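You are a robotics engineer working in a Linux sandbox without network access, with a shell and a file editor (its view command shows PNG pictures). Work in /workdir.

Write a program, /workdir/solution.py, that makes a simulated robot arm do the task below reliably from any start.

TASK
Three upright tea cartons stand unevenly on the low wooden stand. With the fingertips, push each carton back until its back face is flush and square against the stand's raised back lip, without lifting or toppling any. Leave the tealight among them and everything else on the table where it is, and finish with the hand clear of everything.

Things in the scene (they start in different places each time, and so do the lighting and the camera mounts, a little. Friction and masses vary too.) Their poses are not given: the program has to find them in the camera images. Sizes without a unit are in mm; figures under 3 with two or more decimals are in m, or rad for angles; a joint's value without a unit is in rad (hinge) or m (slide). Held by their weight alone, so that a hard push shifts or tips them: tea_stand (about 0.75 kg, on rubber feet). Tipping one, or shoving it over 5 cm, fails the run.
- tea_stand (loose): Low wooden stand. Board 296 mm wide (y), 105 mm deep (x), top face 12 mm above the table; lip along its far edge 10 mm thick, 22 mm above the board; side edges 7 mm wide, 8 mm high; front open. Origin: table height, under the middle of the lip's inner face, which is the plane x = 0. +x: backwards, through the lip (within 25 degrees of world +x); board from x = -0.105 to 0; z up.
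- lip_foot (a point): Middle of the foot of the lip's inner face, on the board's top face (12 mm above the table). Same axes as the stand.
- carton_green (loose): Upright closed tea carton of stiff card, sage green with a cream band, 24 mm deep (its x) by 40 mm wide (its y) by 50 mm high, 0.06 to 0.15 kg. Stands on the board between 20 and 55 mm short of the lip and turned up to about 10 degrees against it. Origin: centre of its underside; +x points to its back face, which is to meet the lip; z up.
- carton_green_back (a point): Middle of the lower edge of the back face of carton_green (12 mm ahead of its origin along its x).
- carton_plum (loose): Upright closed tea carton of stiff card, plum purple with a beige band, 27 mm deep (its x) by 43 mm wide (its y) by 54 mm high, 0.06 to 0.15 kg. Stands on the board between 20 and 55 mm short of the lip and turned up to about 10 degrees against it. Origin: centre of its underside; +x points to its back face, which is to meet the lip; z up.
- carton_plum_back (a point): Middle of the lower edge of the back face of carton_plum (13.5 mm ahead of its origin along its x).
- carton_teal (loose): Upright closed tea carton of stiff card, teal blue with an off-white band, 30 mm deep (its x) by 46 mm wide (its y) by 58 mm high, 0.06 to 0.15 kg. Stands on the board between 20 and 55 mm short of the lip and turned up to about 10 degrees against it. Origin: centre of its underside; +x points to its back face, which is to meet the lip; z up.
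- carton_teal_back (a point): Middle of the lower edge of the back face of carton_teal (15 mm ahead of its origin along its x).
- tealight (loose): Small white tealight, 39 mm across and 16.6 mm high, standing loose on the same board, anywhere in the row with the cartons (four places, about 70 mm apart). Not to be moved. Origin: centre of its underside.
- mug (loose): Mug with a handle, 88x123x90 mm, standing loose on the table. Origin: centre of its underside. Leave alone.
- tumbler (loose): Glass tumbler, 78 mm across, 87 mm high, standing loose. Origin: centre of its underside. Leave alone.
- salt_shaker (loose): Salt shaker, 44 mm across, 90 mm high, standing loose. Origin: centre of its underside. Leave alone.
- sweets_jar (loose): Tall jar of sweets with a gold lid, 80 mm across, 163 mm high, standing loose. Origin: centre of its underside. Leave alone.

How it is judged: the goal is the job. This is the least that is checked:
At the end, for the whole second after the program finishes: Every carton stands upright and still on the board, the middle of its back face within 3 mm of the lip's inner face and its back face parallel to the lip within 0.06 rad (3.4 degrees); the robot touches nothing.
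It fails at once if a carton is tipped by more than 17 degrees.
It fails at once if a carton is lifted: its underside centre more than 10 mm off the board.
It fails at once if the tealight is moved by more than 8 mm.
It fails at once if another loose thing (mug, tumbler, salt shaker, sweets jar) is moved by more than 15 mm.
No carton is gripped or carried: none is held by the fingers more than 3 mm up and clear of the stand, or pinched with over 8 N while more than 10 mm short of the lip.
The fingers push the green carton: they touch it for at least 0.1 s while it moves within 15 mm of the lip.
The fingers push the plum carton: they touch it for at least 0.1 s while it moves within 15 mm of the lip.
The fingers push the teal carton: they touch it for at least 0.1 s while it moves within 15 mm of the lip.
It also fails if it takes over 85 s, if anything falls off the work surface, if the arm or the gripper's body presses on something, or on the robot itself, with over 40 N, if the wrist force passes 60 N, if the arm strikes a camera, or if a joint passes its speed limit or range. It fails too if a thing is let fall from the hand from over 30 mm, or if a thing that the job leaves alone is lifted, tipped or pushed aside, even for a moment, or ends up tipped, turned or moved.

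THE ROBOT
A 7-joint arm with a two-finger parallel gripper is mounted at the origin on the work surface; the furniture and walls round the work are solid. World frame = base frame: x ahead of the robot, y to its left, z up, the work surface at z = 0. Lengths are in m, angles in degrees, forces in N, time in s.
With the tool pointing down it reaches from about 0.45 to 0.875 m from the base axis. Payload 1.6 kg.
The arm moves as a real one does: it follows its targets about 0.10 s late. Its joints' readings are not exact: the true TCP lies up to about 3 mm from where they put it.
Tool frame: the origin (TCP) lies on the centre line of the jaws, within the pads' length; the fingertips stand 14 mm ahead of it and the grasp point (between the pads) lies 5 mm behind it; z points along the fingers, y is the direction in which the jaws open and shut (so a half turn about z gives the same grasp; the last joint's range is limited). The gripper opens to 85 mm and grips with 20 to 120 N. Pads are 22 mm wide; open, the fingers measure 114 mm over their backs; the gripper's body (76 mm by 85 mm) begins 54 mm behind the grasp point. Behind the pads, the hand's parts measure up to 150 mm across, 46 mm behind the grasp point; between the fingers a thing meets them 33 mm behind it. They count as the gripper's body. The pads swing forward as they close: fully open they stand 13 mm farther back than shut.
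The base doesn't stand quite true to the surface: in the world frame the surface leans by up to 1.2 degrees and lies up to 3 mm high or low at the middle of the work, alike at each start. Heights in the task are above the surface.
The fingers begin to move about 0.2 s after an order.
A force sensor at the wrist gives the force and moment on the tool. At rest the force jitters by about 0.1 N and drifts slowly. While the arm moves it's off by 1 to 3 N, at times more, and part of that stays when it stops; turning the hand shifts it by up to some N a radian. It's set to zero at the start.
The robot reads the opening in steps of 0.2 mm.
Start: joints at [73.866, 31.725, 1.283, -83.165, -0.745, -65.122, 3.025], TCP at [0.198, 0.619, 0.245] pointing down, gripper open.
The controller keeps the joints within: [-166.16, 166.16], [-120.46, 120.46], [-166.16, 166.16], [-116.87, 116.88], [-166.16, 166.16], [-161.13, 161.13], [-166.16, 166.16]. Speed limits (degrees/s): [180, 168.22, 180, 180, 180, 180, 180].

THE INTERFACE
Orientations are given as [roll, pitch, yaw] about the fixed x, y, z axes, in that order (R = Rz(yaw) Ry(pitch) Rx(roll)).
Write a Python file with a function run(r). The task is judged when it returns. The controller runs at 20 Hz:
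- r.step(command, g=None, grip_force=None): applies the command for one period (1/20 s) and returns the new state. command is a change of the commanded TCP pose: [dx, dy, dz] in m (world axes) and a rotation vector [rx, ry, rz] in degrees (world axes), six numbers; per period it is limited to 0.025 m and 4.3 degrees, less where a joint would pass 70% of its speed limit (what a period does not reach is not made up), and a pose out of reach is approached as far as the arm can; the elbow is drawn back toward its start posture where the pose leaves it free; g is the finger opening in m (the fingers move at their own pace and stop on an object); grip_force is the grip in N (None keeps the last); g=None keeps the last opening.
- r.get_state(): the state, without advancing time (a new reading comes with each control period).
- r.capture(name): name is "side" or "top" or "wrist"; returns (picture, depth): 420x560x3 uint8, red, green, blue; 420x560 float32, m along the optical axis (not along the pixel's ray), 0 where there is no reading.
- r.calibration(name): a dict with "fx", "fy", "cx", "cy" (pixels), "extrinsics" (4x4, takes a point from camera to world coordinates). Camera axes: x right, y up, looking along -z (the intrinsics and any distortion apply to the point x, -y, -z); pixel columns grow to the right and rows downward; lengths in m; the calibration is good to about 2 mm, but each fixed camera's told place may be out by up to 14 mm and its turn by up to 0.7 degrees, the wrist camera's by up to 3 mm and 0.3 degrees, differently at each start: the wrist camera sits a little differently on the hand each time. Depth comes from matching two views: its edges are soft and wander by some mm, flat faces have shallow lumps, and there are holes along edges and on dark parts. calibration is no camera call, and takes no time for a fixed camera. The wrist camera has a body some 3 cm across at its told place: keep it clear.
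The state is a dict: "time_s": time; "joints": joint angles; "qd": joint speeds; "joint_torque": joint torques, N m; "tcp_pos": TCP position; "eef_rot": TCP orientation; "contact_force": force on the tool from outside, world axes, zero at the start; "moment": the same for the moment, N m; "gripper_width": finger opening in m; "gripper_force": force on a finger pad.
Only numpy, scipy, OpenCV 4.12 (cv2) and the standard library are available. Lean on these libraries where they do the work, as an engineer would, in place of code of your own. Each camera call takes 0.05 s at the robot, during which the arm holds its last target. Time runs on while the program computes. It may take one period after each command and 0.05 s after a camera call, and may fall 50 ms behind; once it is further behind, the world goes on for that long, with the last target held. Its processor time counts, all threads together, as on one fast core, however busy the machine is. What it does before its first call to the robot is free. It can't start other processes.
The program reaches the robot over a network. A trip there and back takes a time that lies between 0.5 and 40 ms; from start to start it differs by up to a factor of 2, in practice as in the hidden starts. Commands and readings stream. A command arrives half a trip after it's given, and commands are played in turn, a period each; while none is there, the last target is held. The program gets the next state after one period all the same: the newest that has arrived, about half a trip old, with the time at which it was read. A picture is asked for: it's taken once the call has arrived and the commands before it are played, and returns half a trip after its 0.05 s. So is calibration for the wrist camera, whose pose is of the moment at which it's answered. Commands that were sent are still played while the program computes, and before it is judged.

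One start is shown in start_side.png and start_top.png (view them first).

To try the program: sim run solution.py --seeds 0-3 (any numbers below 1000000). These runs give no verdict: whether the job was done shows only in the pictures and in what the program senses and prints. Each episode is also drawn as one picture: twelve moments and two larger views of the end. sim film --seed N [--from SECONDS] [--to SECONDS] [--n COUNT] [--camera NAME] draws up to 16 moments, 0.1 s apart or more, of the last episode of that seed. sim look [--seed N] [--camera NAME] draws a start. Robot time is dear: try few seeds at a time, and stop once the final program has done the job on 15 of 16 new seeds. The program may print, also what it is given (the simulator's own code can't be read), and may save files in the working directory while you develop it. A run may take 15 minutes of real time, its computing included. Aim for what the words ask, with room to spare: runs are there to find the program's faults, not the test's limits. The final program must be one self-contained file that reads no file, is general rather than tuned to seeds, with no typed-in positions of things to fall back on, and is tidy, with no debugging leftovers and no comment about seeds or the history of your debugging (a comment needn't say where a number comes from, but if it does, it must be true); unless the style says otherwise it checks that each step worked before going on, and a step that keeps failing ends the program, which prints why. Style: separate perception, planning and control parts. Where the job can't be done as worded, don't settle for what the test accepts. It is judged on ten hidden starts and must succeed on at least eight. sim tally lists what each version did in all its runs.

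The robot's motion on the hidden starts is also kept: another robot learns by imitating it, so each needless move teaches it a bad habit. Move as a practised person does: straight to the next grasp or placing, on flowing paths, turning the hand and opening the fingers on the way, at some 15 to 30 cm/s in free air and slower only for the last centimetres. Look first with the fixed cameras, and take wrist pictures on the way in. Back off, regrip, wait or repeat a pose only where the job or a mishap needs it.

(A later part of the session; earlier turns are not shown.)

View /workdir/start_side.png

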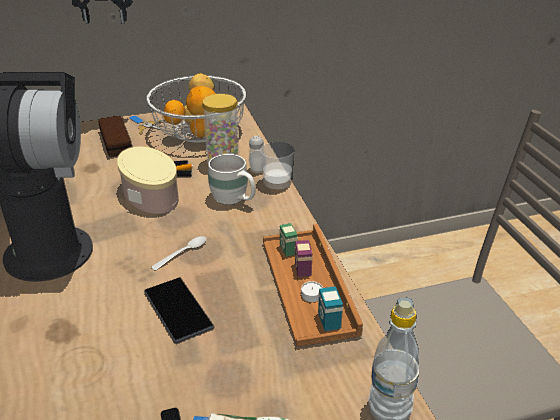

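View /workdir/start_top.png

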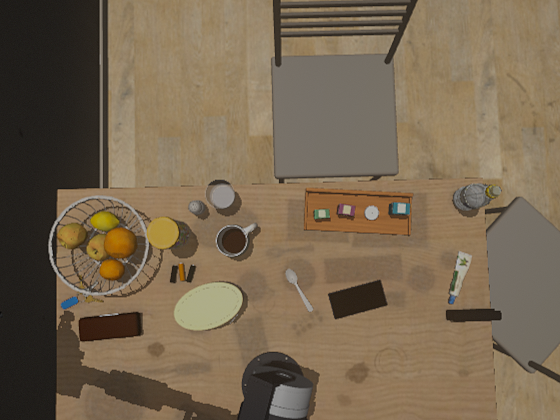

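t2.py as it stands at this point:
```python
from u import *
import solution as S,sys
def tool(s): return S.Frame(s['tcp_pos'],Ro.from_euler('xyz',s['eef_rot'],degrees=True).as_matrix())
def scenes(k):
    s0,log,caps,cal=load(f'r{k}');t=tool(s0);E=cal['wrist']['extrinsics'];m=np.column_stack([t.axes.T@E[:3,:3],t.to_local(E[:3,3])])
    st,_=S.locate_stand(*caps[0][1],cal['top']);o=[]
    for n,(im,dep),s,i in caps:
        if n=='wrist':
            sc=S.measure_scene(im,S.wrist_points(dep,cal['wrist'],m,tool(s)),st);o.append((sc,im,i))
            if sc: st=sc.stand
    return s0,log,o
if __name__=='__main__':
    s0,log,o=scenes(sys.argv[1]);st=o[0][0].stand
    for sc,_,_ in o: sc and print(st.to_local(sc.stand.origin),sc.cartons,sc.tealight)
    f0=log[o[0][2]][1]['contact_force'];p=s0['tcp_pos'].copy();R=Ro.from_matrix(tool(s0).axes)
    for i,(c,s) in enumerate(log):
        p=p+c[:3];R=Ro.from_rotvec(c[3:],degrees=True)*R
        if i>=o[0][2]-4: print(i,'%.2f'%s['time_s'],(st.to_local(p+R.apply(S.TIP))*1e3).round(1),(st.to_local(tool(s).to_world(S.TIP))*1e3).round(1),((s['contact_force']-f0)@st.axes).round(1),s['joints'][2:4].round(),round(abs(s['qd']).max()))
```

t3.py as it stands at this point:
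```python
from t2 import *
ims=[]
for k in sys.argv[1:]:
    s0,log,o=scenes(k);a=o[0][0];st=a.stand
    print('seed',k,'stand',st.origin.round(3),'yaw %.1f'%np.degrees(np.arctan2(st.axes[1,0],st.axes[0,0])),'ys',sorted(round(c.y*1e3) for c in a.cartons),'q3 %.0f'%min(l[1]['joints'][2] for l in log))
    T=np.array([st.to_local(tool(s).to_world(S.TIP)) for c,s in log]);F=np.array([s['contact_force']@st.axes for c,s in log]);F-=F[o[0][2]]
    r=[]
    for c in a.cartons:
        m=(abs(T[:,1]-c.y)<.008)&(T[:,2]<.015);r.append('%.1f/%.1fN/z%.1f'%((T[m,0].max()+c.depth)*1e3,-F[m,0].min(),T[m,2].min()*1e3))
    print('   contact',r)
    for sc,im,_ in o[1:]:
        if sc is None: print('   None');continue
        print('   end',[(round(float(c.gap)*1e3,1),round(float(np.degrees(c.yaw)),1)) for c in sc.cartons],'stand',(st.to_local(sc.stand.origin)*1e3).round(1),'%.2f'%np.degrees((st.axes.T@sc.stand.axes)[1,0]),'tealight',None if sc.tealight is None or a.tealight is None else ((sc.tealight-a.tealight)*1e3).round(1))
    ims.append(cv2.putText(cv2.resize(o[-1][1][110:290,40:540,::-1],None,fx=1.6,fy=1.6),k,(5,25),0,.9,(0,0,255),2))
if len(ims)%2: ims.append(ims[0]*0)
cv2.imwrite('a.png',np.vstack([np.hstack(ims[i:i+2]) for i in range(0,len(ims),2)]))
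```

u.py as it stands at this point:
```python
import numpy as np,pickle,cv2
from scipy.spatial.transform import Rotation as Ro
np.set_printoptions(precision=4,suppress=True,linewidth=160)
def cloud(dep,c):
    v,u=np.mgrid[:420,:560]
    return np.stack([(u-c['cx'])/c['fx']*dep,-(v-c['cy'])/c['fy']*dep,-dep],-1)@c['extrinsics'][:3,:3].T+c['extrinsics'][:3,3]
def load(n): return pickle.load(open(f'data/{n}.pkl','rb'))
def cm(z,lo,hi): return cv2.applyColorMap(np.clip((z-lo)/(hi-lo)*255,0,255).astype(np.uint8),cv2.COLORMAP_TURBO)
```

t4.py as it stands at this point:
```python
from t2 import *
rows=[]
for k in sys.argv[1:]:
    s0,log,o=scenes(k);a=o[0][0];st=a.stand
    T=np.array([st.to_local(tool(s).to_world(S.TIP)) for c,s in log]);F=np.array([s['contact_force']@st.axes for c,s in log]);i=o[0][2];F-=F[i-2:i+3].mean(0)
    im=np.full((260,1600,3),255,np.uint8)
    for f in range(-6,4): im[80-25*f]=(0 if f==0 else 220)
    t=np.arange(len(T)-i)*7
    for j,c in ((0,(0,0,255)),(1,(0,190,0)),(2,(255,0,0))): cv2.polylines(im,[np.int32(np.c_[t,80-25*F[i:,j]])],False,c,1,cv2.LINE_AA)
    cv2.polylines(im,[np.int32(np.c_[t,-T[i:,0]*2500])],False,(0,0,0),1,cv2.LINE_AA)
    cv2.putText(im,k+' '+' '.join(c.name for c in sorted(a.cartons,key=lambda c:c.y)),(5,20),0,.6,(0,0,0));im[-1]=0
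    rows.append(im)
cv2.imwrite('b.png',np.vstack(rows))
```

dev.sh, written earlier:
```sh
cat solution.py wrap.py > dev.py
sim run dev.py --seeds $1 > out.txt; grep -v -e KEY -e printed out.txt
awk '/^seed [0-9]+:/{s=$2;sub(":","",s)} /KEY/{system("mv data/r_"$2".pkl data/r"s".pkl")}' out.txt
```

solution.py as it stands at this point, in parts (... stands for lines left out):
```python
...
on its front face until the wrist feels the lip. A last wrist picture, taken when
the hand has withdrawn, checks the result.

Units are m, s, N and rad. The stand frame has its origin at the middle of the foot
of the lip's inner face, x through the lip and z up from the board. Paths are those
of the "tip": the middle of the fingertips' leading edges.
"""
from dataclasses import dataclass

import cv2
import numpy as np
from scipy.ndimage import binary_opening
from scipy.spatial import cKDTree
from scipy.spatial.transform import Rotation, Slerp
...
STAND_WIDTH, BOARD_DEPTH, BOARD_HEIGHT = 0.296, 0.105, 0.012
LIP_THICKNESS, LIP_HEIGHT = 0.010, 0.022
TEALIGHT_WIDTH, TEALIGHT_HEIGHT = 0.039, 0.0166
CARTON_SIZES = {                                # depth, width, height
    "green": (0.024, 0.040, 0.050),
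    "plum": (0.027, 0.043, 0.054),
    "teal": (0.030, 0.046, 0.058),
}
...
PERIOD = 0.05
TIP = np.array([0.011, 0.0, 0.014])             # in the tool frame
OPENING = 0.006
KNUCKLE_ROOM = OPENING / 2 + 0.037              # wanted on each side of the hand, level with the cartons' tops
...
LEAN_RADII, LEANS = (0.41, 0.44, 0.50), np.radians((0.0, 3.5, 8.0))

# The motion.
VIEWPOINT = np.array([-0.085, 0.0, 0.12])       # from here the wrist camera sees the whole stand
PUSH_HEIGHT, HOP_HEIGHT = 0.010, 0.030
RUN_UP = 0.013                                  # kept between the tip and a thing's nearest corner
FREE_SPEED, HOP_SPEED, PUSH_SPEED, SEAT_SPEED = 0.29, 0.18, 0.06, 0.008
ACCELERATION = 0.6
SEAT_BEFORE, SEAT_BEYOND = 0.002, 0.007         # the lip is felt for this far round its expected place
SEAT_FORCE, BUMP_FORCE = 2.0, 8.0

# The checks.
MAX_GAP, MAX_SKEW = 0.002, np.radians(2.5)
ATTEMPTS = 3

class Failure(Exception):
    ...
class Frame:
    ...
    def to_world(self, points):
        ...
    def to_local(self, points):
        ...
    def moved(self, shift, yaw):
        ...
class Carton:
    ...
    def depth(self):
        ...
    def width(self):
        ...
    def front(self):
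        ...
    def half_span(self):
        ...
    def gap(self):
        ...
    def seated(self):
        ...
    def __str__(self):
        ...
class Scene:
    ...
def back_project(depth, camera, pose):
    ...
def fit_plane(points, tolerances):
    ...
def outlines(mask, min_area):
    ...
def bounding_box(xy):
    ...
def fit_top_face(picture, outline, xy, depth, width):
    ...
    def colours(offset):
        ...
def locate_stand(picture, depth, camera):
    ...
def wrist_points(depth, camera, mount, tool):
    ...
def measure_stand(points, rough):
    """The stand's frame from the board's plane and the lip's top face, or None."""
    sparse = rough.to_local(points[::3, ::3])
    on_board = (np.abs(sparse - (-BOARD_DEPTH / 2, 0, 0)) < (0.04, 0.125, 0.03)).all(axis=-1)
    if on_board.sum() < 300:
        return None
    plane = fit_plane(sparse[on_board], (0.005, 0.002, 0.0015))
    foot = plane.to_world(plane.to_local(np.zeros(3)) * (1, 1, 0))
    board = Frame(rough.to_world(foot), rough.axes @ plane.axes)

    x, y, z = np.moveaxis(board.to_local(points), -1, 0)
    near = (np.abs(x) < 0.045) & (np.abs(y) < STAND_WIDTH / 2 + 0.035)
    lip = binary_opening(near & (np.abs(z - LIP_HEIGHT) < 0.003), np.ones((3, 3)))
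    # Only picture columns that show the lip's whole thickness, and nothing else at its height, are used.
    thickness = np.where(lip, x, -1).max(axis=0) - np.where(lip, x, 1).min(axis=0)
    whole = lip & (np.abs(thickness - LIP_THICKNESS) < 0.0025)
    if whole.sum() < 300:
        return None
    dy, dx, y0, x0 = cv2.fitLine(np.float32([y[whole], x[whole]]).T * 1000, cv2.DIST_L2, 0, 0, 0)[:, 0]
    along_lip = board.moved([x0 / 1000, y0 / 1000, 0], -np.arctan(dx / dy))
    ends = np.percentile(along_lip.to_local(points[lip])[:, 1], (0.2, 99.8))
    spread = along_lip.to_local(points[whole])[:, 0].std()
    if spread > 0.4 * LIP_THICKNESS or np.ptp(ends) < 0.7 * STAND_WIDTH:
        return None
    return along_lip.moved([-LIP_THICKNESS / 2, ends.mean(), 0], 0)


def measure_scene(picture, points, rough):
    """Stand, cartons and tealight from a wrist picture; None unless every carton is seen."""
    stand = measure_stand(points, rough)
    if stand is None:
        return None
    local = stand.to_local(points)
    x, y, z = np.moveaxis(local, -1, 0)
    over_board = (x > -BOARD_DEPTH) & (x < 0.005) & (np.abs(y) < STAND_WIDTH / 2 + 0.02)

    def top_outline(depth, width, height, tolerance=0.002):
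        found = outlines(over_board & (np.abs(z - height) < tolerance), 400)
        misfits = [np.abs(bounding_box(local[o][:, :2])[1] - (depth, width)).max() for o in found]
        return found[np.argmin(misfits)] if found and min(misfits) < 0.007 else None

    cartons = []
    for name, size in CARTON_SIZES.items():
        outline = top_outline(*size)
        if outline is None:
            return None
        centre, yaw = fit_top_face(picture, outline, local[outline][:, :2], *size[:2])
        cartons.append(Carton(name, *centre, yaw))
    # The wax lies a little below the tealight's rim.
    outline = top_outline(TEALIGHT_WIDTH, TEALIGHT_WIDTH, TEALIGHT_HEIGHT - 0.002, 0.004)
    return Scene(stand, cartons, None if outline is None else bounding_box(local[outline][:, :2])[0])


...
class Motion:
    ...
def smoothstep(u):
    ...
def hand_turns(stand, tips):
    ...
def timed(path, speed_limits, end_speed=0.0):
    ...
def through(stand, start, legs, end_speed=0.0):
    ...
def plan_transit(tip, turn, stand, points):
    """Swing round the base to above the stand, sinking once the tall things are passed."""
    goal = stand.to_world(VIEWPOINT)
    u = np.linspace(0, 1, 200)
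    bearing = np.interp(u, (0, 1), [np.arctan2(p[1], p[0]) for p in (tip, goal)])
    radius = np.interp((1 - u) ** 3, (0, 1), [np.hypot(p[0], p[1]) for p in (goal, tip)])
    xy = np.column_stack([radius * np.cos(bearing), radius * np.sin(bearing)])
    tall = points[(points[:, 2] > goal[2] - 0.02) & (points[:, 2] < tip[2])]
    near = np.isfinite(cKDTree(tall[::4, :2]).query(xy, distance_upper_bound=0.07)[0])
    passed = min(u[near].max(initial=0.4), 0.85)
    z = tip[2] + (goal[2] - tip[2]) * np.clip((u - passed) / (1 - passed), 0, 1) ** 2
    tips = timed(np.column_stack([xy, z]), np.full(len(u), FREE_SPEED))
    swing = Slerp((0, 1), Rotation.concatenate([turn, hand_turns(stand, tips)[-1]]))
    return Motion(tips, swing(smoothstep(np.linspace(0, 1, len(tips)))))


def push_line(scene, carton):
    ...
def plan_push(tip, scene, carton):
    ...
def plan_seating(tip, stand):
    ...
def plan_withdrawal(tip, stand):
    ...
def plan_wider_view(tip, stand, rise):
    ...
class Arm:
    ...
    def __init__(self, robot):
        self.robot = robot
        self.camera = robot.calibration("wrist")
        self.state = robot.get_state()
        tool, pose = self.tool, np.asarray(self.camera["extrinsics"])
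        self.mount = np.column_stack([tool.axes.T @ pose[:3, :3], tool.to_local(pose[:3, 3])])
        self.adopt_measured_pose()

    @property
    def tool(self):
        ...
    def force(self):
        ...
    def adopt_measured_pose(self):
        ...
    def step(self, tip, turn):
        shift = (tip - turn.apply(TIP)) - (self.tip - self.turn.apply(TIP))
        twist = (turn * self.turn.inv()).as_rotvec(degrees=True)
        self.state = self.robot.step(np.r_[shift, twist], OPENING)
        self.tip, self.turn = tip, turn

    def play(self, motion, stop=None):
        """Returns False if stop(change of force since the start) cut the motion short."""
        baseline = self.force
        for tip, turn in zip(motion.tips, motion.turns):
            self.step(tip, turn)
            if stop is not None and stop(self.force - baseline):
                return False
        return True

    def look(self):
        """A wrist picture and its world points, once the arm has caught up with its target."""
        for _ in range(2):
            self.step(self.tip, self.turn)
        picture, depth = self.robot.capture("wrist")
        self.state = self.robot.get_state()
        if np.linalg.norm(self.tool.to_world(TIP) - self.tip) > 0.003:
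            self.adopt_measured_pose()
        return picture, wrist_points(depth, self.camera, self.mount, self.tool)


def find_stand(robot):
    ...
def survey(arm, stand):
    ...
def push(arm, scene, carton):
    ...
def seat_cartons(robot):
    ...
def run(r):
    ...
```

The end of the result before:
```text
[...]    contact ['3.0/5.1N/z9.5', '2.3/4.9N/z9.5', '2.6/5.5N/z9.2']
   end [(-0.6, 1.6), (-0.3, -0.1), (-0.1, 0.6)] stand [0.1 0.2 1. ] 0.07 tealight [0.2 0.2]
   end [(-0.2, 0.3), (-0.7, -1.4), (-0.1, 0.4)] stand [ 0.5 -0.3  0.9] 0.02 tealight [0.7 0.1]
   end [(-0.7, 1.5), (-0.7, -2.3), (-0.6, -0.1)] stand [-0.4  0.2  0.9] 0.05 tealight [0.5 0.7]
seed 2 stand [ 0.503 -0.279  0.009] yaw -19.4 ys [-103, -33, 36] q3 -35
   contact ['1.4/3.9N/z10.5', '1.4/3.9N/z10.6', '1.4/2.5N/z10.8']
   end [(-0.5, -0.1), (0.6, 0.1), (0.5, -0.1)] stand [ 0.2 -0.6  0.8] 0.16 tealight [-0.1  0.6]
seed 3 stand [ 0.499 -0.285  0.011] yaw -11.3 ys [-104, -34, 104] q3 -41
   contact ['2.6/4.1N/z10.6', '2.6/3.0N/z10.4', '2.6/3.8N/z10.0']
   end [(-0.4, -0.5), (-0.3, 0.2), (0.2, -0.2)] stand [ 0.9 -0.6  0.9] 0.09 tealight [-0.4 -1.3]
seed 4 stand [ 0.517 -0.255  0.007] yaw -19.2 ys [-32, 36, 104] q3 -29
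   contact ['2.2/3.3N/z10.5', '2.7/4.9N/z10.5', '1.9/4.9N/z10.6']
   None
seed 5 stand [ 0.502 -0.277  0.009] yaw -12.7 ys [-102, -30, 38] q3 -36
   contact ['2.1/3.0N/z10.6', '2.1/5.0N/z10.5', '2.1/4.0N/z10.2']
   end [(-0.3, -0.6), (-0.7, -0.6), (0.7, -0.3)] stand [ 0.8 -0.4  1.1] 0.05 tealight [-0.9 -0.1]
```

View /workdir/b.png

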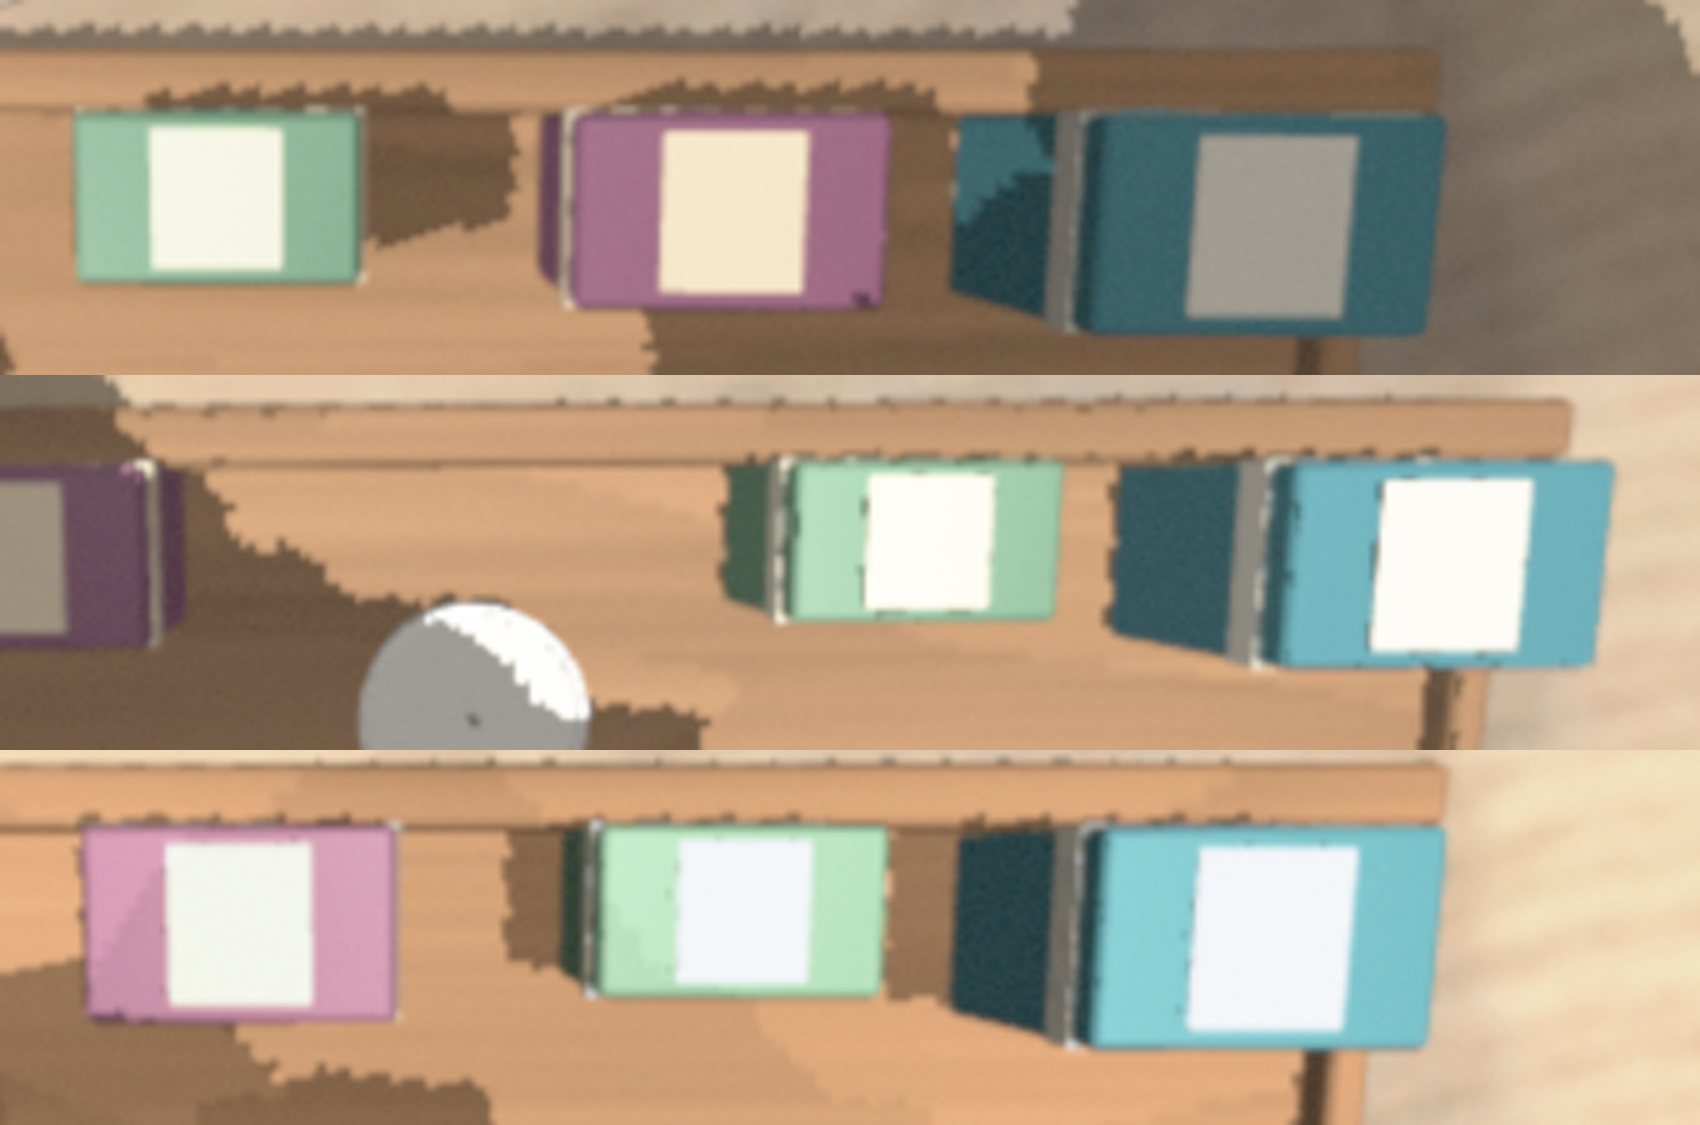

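```bash
cd /workdir; sed 's/^    if whole.sum() < 300:/    print(whole.sum(),np.percentile(thickness[thickness>0],(5,25,50,75,95)))\n&/; s/^    if spread > /    print(spread,ends)\n&/' solution.py > /tmp/solution.py; cp t2.py u.py /tmp/; python3 -c "
import sys;sys.path.insert(0,'/tmp')
from t2 import *
for k in (2,3,4,5): print(k);scenes(k)"
```

```text
2
2671 [0.0064 0.0072 0.0078 0.0082 0.0089]
0.0026105752184698108 [-0.1336  0.1565]
1684 [0.0053 0.0061 0.0069 0.0076 0.0077]
0.0024620834257894466 [-0.1187  0.1722]
3
2447 [0.0062 0.0071 0.0076 0.0083 0.0089]
0.002630570840988301 [-0.168   0.1237]
567 [0.0049 0.0057 0.0066 0.0073 0.0081]
0.002640999735434904 [-0.1725  0.1194]
4
3055 [0.006  0.007  0.0076 0.0082 0.0088]
0.0025446822813576207 [-0.1246  0.1639]
221 [0.0048 0.0057 0.0064 0.0066 0.008 ]
5
4079 [0.0066 0.0075 0.008  0.0086 0.0092]
0.0026249129653237073 [-0.1341  0.1557]
1275 [0.006  0.0062 0.0068 0.0076 0.0083]
0.0024977160777042754 [-0.1491  0.141 ]
```

```bash
cd /workdir; python3 - <<'E'
s=open('solution.py').read()
a=s.index('    # Only picture columns');b=s.index('def measure_scene')
s=s[:a]+'''    # The lip's middle in each picture column that shows its thickness and nothing else at its height.
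    back, front = np.where(lip, x, -1).max(axis=0), np.where(lip, x, 1).min(axis=0)
    clean = (back - front > 0.5 * LIP_THICKNESS) & (back - front < 1.3 * LIP_THICKNESS)
    if clean.sum() < 60:
        return None
    middles = np.column_stack([axis[:, clean].mean(axis=0, where=lip[:, clean]) for axis in (x, y)])
    dx, dy, x0, y0 = cv2.fitLine(np.float32(middles * 1000), cv2.DIST_HUBER, 0, 0.01, 0.001)[:, 0]
    along_lip = board.moved([x0 / 1000, y0 / 1000, 0], -np.arctan(dx / dy))
    scatter = np.median(np.abs((middles - (x0 / 1000, y0 / 1000)) @ (dy, -dx)))
    ends = np.percentile(along_lip.to_local(points[lip])[:, 1], (0.2, 99.8))
    if scatter > 0.0015 or np.ptp(ends) < 0.7 * STAND_WIDTH:
        return None
    return along_lip.moved([-LIP_THICKNESS / 2, ends.mean(), 0], 0)


'''+s[b:]
s=s.replace("from dataclasses","from collections import deque\nfrom dataclasses")
s=s.replace('''        self.adopt_measured_pose()

    @property
    def tool''','''        self.recent_forces = deque([self.force], maxlen=8)
        self.adopt_measured_pose()

    @property
    def tool''')
s=s.replace("        self.tip, self.turn = tip, turn\n","        self.tip, self.turn = tip, turn\n        self.recent_forces.append(self.force)\n")
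s=s.replace("baseline = self.force\n","baseline = np.median(self.recent_forces, axis=0)\n")
s=s.replace("0.002, 0.007         #","0.001, 0.007         #").replace("u = np.linspace(0, 1, 200)","u = np.linspace(0, 1, 800)")
open('solution.py','w').write(s)
E
python3 t3.py 0 1 2 3 4 5 | grep -v contact
time (for i in $(seq 0 59); do sim look --seed $i --camera top; done | tail -2)
```

```text
seed 0 stand [ 0.51  -0.282  0.01 ] yaw -20.3 ys [-103, -37, 39] q3 -33
   end [(0.0, 0.0), (0.6, -0.2), (-0.2, -0.1)] stand [0.3 0.8 0.5] 0.04 tealight [-0.4 -1.6]
   end [(-0.5, -1.2), (0.1, -0.3), (-0.3, -0.2)] stand [-0.1  0.3  0.5] 0.05 tealight [ 0.3 -0.8]
   end [(-0.3, -1.7), (0.6, -0.3), (-0.4, 0.0)] stand [-0.2  0.4  0.5] 0.15 tealight [ 0.6 -0.6]
seed 1 stand [ 0.508 -0.207  0.012] yaw -5.4 ys [-32, 31, 104] q3 -55
   end [(-0.7, 1.6), (-0.3, -0.2), (-0.1, 0.5)] stand [0.2 0.2 1. ] 0.11 tealight [0.1 0.2]
   end [(0.0, 0.4), (-0.6, -1.4), (0.0, 0.4)] stand [ 0.7 -0.3  0.9] -0.04 tealight [ 0.6 -0. ]
   end [(-0.4, 1.6), (-0.5, -2.3), (-0.3, -0.1)] stand [-0.1  0.3  0.9] 0.03 tealight [0.4 0.5]
seed 2 stand [ 0.503 -0.279  0.009] yaw -19.3 ys [-103, -33, 37] q3 -35
   end [(-0.5, -0.1), (0.6, 0.1), (0.5, -0.3)] stand [ 0.2 -0.6  0.8] 0.07 tealight [-0.2  0.6]
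seed 3 stand [ 0.499 -0.285  0.011] yaw -11.3 ys [-104, -34, 104] q3 -41
   end [(-0.0, -0.6), (-0.1, 0.1), (0.6, -0.2)] stand [ 1.3 -0.7  0.9] 0.18 tealight [-0.7 -1.2]
seed 4 stand [ 0.517 -0.255  0.007] yaw -19.2 ys [-32, 36, 104] q3 -29
   end [(0.2, -0.3), (0.4, -0.1), (0.1, -0.1)] stand [1.2 0.4 0.8] -0.03 tealight [-0.4  0. ]
seed 5 stand [ 0.502 -0.277  0.009] yaw -12.7 ys [-102, -30, 38] q3 -36
   end [(-0.2, -0.7), (-0.6, -0.6), (0.9, -0.3)] stand [ 0.9 -0.4  1.1] 0.08 tealight [-1.  -0.1]
picture: /workdir/pics/look_60.png
picture: /workdir/pics/look_61.png

real	2m7.556s
user	0m1.323s
sys	0m0.379s
```

```bash
cd /workdir; ls pics | grep -c look; ls pics | grep look | sort -t_ -k2 -n | head -2; cat > t6.py <<'E'
from u import *
import solution as S
ref=cv2.imread('pics/look_2.png');print(ref.shape);c=load('s0')['top'][2];E=c['extrinsics'];sc=560/ref.shape[1]
sift=cv2.SIFT_create();M=np.zeros(ref.shape[:2],np.uint8);M[int(255/sc):]=255
k0,d0=sift.detectAndCompute(ref,M);out=[]
def w(p):
    r=np.c_[(p[:,0]*sc-c['cx'])/c['fx'],-(p[:,1]*sc-c['cy'])/c['fy'],-np.ones(len(p))]@E[:3,:3].T
    return (E[:3,3]+r*(0.018-E[2,3])/r[:,2:])[:,:2]-(.007,0)
for s in range(60):
    im=cv2.imread(f'pics/look_{s+2}.png');k,d=sift.detectAndCompute(im,M)
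    m=[a for a,b in cv2.BFMatcher().knnMatch(d,d0,k=2) if a.distance<.8*b.distance]
    A,_=cv2.estimateAffinePartial2D(np.float32([k[a.queryIdx].pt for a in m]),np.float32([k0[a.trainIdx].pt for a in m]))
    h=cv2.cvtColor(cv2.blur(cv2.warpAffine(im,A,ref.shape[1::-1]),(3,3)),cv2.COLOR_BGR2HSV)
    roi=np.zeros(M.shape,bool);roi[int(165/sc):int(275/sc),int(265/sc):int(460/sc)]=1
    k=cv2.morphologyEx((roi&(h[...,1]>np.median(h[roi][:,1])+35)).astype(np.uint8),cv2.MORPH_CLOSE,np.ones((5,5)))
    ct=max(cv2.findContours(k,0,1)[0],key=cv2.contourArea)[:,0];ce,si,yaw=S.bounding_box(w(ct))
    inside=cv2.fillConvexPoly(np.zeros_like(M),cv2.convexHull(ct),1)>0
    p=np.argwhere(inside&(h[...,0]>40)&(h[...,0]<172)&(h[...,1]>45))[:,::-1]
    out.append((round(np.percentile(np.hypot(*w(p).T),2),3),s,*ce.round(3),round(np.degrees(yaw),1)))
o=np.array(sorted(out));print(o[:12]);print(o.min(0),o.max(0));print(o[np.argsort(o[:,4])[[0,1,-3,-2,-1]]]);print(o[np.argsort(o[:,3])[:3]])
E
python3 t6.py
```

```text
60
look_2.png
look_3.png
(420, 560, 3)
[[  0.47   35.      0.457  -0.257  -6.3  ]
 [  0.472   1.      0.465  -0.205  -6.4  ]
 [  0.473  50.      0.466  -0.215  -5.8  ]
 [  0.474  34.      0.449  -0.207 -10.9  ]
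 [  0.476  54.      0.457  -0.243 -12.   ]
 [  0.482   8.      0.457  -0.193  -8.3  ]
 [  0.482  45.      0.461  -0.244  -8.2  ]
 [  0.483   3.      0.452  -0.275 -11.9  ]
 [  0.485  12.      0.458  -0.19  -18.5  ]
 [  0.485  59.      0.464  -0.21  -15.3  ]
 [  0.486  19.      0.462  -0.188 -20.1  ]
 [  0.487  29.      0.454  -0.243 -16.9  ]]
[  0.47    0.      0.449  -0.303 -21.1  ] [ 0.533 59.     0.472 -0.188 -5.6  ]
[[  0.521   0.      0.466  -0.265 -21.1  ]
 [  0.505  52.      0.466  -0.231 -21.1  ]
 [  0.492  53.      0.452  -0.223  -6.   ]
 [  0.473  50.      0.466  -0.215  -5.8  ]
 [  0.51   44.      0.453  -0.277  -5.6  ]]
[[  0.506  43.      0.463  -0.303  -8.3  ]
 [  0.513  56.      0.465  -0.301  -9.8  ]
 [  0.498  25.      0.454  -0.299 -15.7  ]]
```

```bash
cd /workdir; bash dev.sh 34-35; bash dev.sh 8; bash dev.sh 43; python3 t3.py 34 35 8 43; python3 t4.py 34 35 8 43; cp $(ls -t pics/film_*_34.png | head -1) c.png
```

View /workdir/c.png

View /workdir/b.png

```text
seed 34: ran (13.91 s)
  peaks (forces smoothed over 0.04 s; joint_speed as a share of its limit): {'wrist_N': 6.59, 'joint_speed': 0.23}
    Seen: green: gap 30.1 mm, skew 7.4 deg; plum: gap 35.6 mm, skew 2.7 deg; teal: gap 23.2 mm, skew 8.6 deg
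    Seen: green: gap 0.3 mm, skew -0.1 deg; plum: gap 1.0 mm, skew -0.1 deg; teal: gap 0.3 mm, skew -0.3 deg
    Done: all three cartons are flush and square against the lip.
seed 35: ran (14.35 s)
  peaks (forces smoothed over 0.04 s; joint_speed as a share of its limit): {'wrist_N': 5.22, 'joint_speed': 0.25}
    Seen: green: gap 24.4 mm, skew 6.9 deg; plum: gap 47.6 mm, skew -5.6 deg; teal: gap 44.5 mm, skew -8.3 deg
    Seen: green: gap 0.5 mm, skew -0.4 deg; plum: gap 1.1 mm, skew -0.1 deg; teal: gap 0.1 mm, skew 0.2 deg
    Done: all three cartons are flush and square against the lip.
seed 34 drawn, picture: /workdir/pics/film_15_34.png
seed 35 drawn, picture: /workdir/pics/film_15_35.png
2 run
seed 8: ran (14.05 s, 0.05 s of it while the program computed)
  peaks (forces smoothed over 0.04 s; joint_speed as a share of its limit): {'wrist_N': 4.98, 'joint_speed': 0.23}
    Seen: green: gap 45.7 mm, skew -3.6 deg; plum: gap 26.0 mm, skew -4.6 deg; teal: gap 40.4 mm, skew -1.5 deg
    Seen: green: gap 0.3 mm, skew 1.2 deg; plum: gap -0.2 mm, skew -1.7 deg; teal: gap 0.3 mm, skew -0.4 deg
    Done: all three cartons are flush and square against the lip.
seed 8 drawn, picture: /workdir/pics/film_16_8.png
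1 run
seed 43: ran (14.64 s, 0.05 s of it while the program computed)
  peaks (forces smoothed over 0.04 s; joint_speed as a share of its limit): {'wrist_N': 4.41, 'joint_speed': 0.23}
    Seen: green: gap 42.4 mm, skew -4.3 deg; plum: gap 41.1 mm, skew 7.6 deg; teal: gap 31.7 mm, skew -8.8 deg
    Seen: green: gap 0.7 mm, skew 0.8 deg; plum: gap 1.0 mm, skew 0.6 deg; teal: gap 0.2 mm, skew 0.1 deg
    Done: all three cartons are flush and square against the lip.
seed 43 drawn, picture: /workdir/pics/film_17_43.png
1 run
seed 34 stand [ 0.498 -0.216  0.011] yaw -10.3 ys [-108, -38, 107] q3 -52
   contact ['1.7/6.1N/z10.5', '2.0/4.7N/z10.5', '1.4/3.5N/z10.6']
   end [(0.3, -0.1), (1.0, -0.1), (0.3, -0.3)] stand [ 1.1 -0.7  1.1] -0.00 tealight [-0.8 -0.7]
seed 35 stand [ 0.506 -0.26   0.007] yaw -5.3 ys [-104, -36, 101] q3 -48
   contact ['1.2/3.8N/z10.6', '0.9/4.6N/z9.9', '2.0/4.9N/z10.1']
   end [(0.5, -0.4), (1.1, -0.1), (0.1, 0.2)] stand [ 1.  -1.2  1. ] 0.04 tealight [-1.6 -0.5]
seed 8 stand [ 0.505 -0.203  0.01 ] yaw -8.2 ys [-104, -38, 105] q3 -49
   contact ['1.2/4.7N/z10.5', '1.3/4.0N/z10.5', '1.1/5.0N/z10.6']
   end [(0.3, 1.2), (-0.2, -1.7), (0.3, -0.4)] stand [ 0.3 -0.3  1. ] -0.04 tealight [-0.7 -0.5]
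seed 43 stand [ 0.511 -0.307  0.01 ] yaw -7.3 ys [-101, -36, 103] q3 -32
   contact ['1.7/3.8N/z10.7', '1.8/2.9N/z9.7', '1.9/4.4N/z10.5']
   end [(0.7, 0.8), (1.0, 0.6), (0.2, 0.1)] stand [ 1.5 -0.5  0.6] 0.02 tealight [-2.2 -0.7]
```

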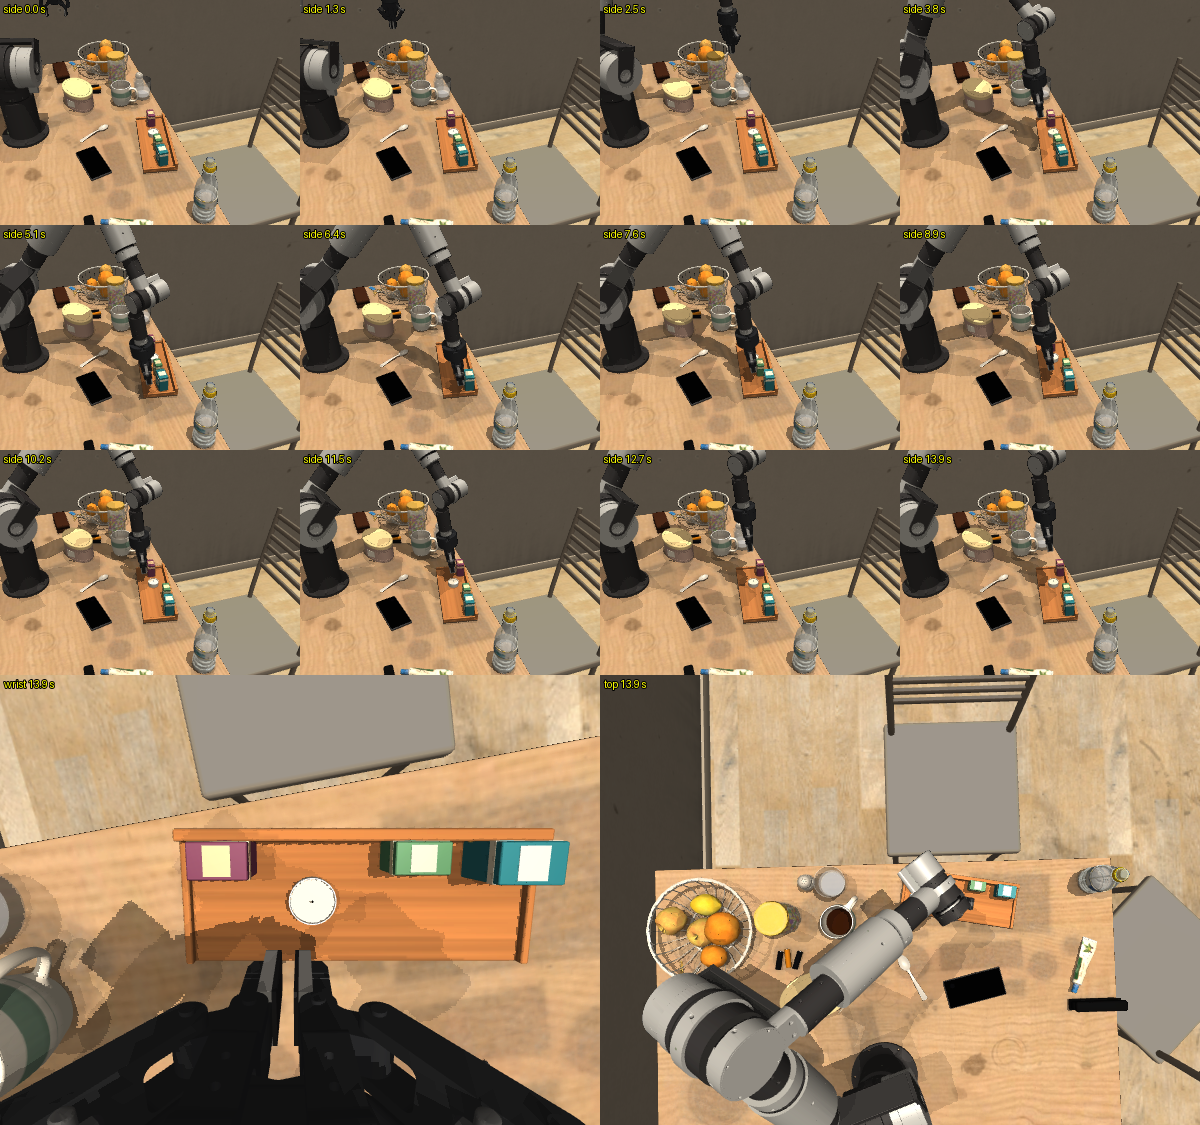

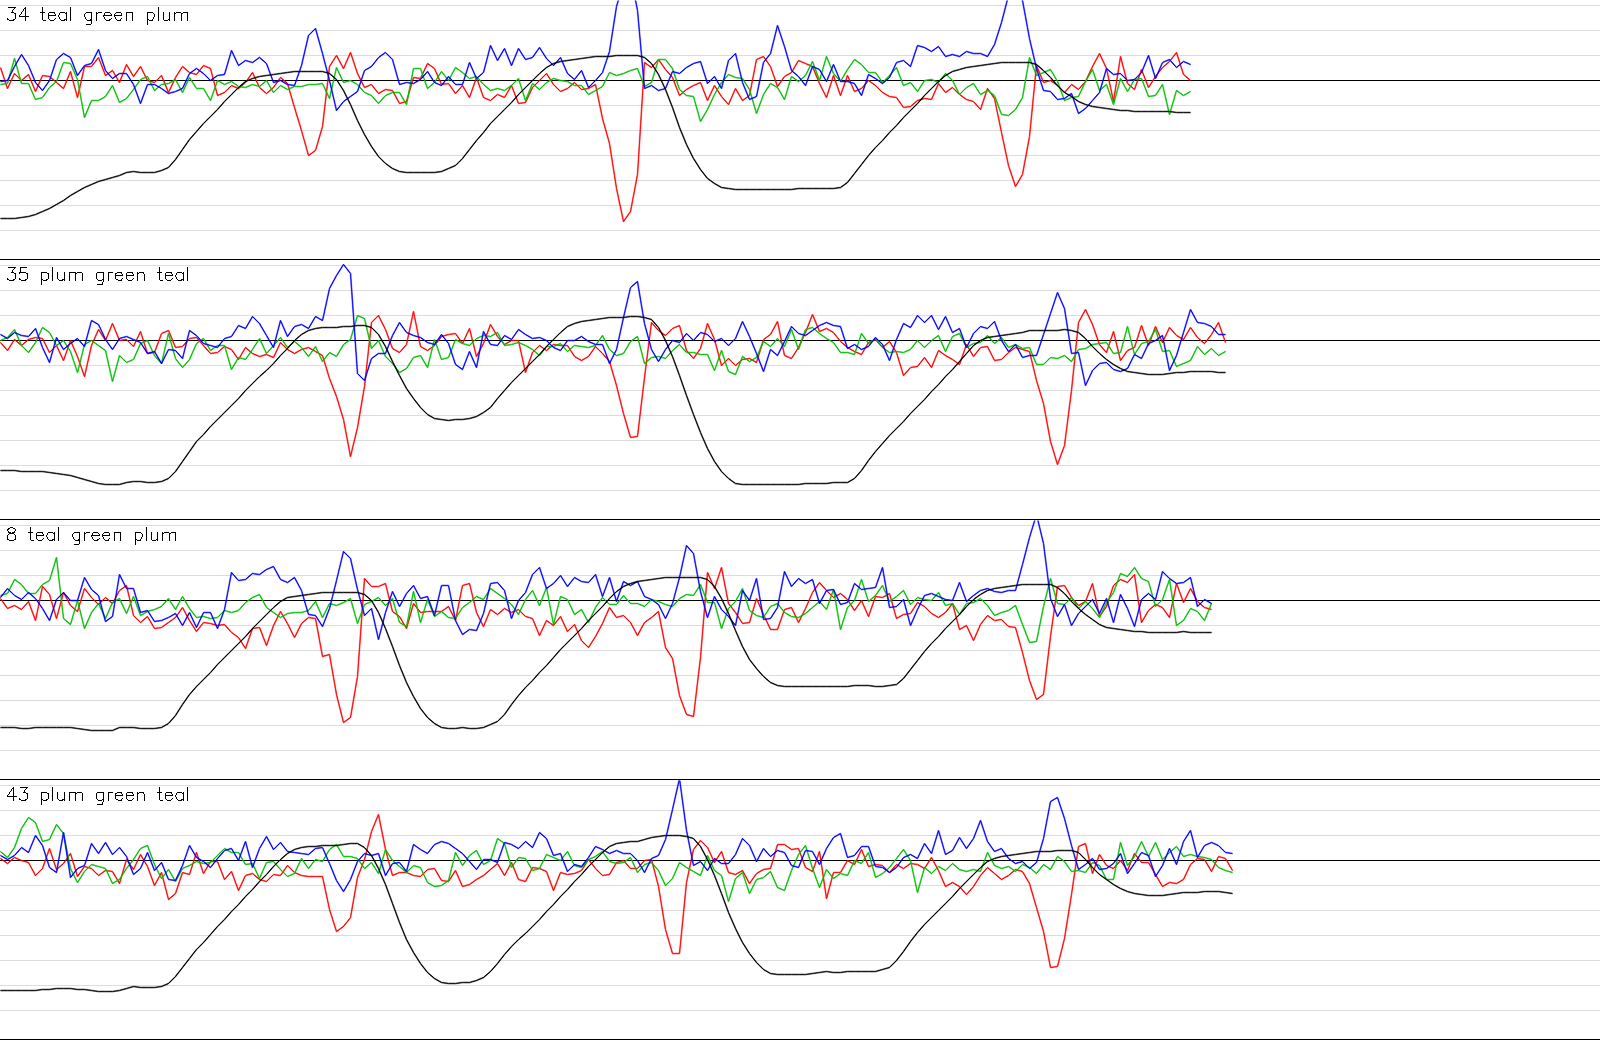

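```bash
cd /workdir; cat > t7.py <<'E'
from t2 import *
# smallest modelled distance from finger points to the tealight, and from knuckles to neighbouring cartons
tips=np.array([(x,y,.014) for x in np.linspace(-.011,.011,5) for y in np.linspace(-.011,.011,5)]+[(x,y,.004) for x in (-.008,.008) for y in (-.018,.018)])
kn=np.array([(x,s*y,z) for x in np.linspace(-.0135,.0135,5) for s in (-1,1) for y,z in ((.011,.014),(.019,-.028),(.03,-.031),(.035,-.034),(.039,-.04))])
for k in sys.argv[1:]:
    s0,log,o=scenes(k);a=o[0][0];st=a.stand;dt=dk=9;cs=sorted(a.cartons,key=lambda c:c.y)
    for c_,s in log[o[0][2]:]:
        t=tool(s);P=st.to_local(t.to_world(tips));T=st.to_local(t.to_world(S.TIP))
        if a.tealight is not None: dt=min(dt,np.hypot(np.maximum(np.linalg.norm(P[:,:2]-a.tealight,axis=1)-.0195,0),np.maximum(P[:,2]-.0166,0)).min())
        for c in cs:
            if abs(T[1]-c.y)<.006:
                if T[0]>-c.depth-.002 and T[2]<.02: c.x,c.yaw=-c.depth/2,0
                continue
            L=st.moved([c.x,c.y,0],c.yaw).to_local(t.to_world(kn));d,w,h=S.CARTON_SIZES[c.name]
            dk=min(dk,np.linalg.norm(np.maximum(abs(L)-(d/2,w/2,h),0),axis=1).min())
    print(k,'tealight %.1f  cartons %.1f'%(dt*1e3,dk*1e3))
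cv2.imwrite('b.png',np.vstack([cv2.resize((255*(scenes(k)[2][-1][1][135:210,140:550,::-1]/255)**.7).astype(np.uint8),None,fx=4,fy=4,interpolation=cv2.INTER_CUBIC) for k in (8,34,35,43)]))
E
python3 t7.py 2 3 4 5 34 35 8 43
```

View /workdir/b.png

```text
2 tealight 33.5  cartons 8.6
3 tealight 26.9  cartons 8.6
4 tealight 32.8  cartons 7.7
5 tealight 28.2  cartons 8.9
34 tealight 17.5  cartons 10.1
35 tealight 24.8  cartons 9.4
8 tealight 14.4  cartons 8.2
43 tealight 16.4  cartons 8.6
```

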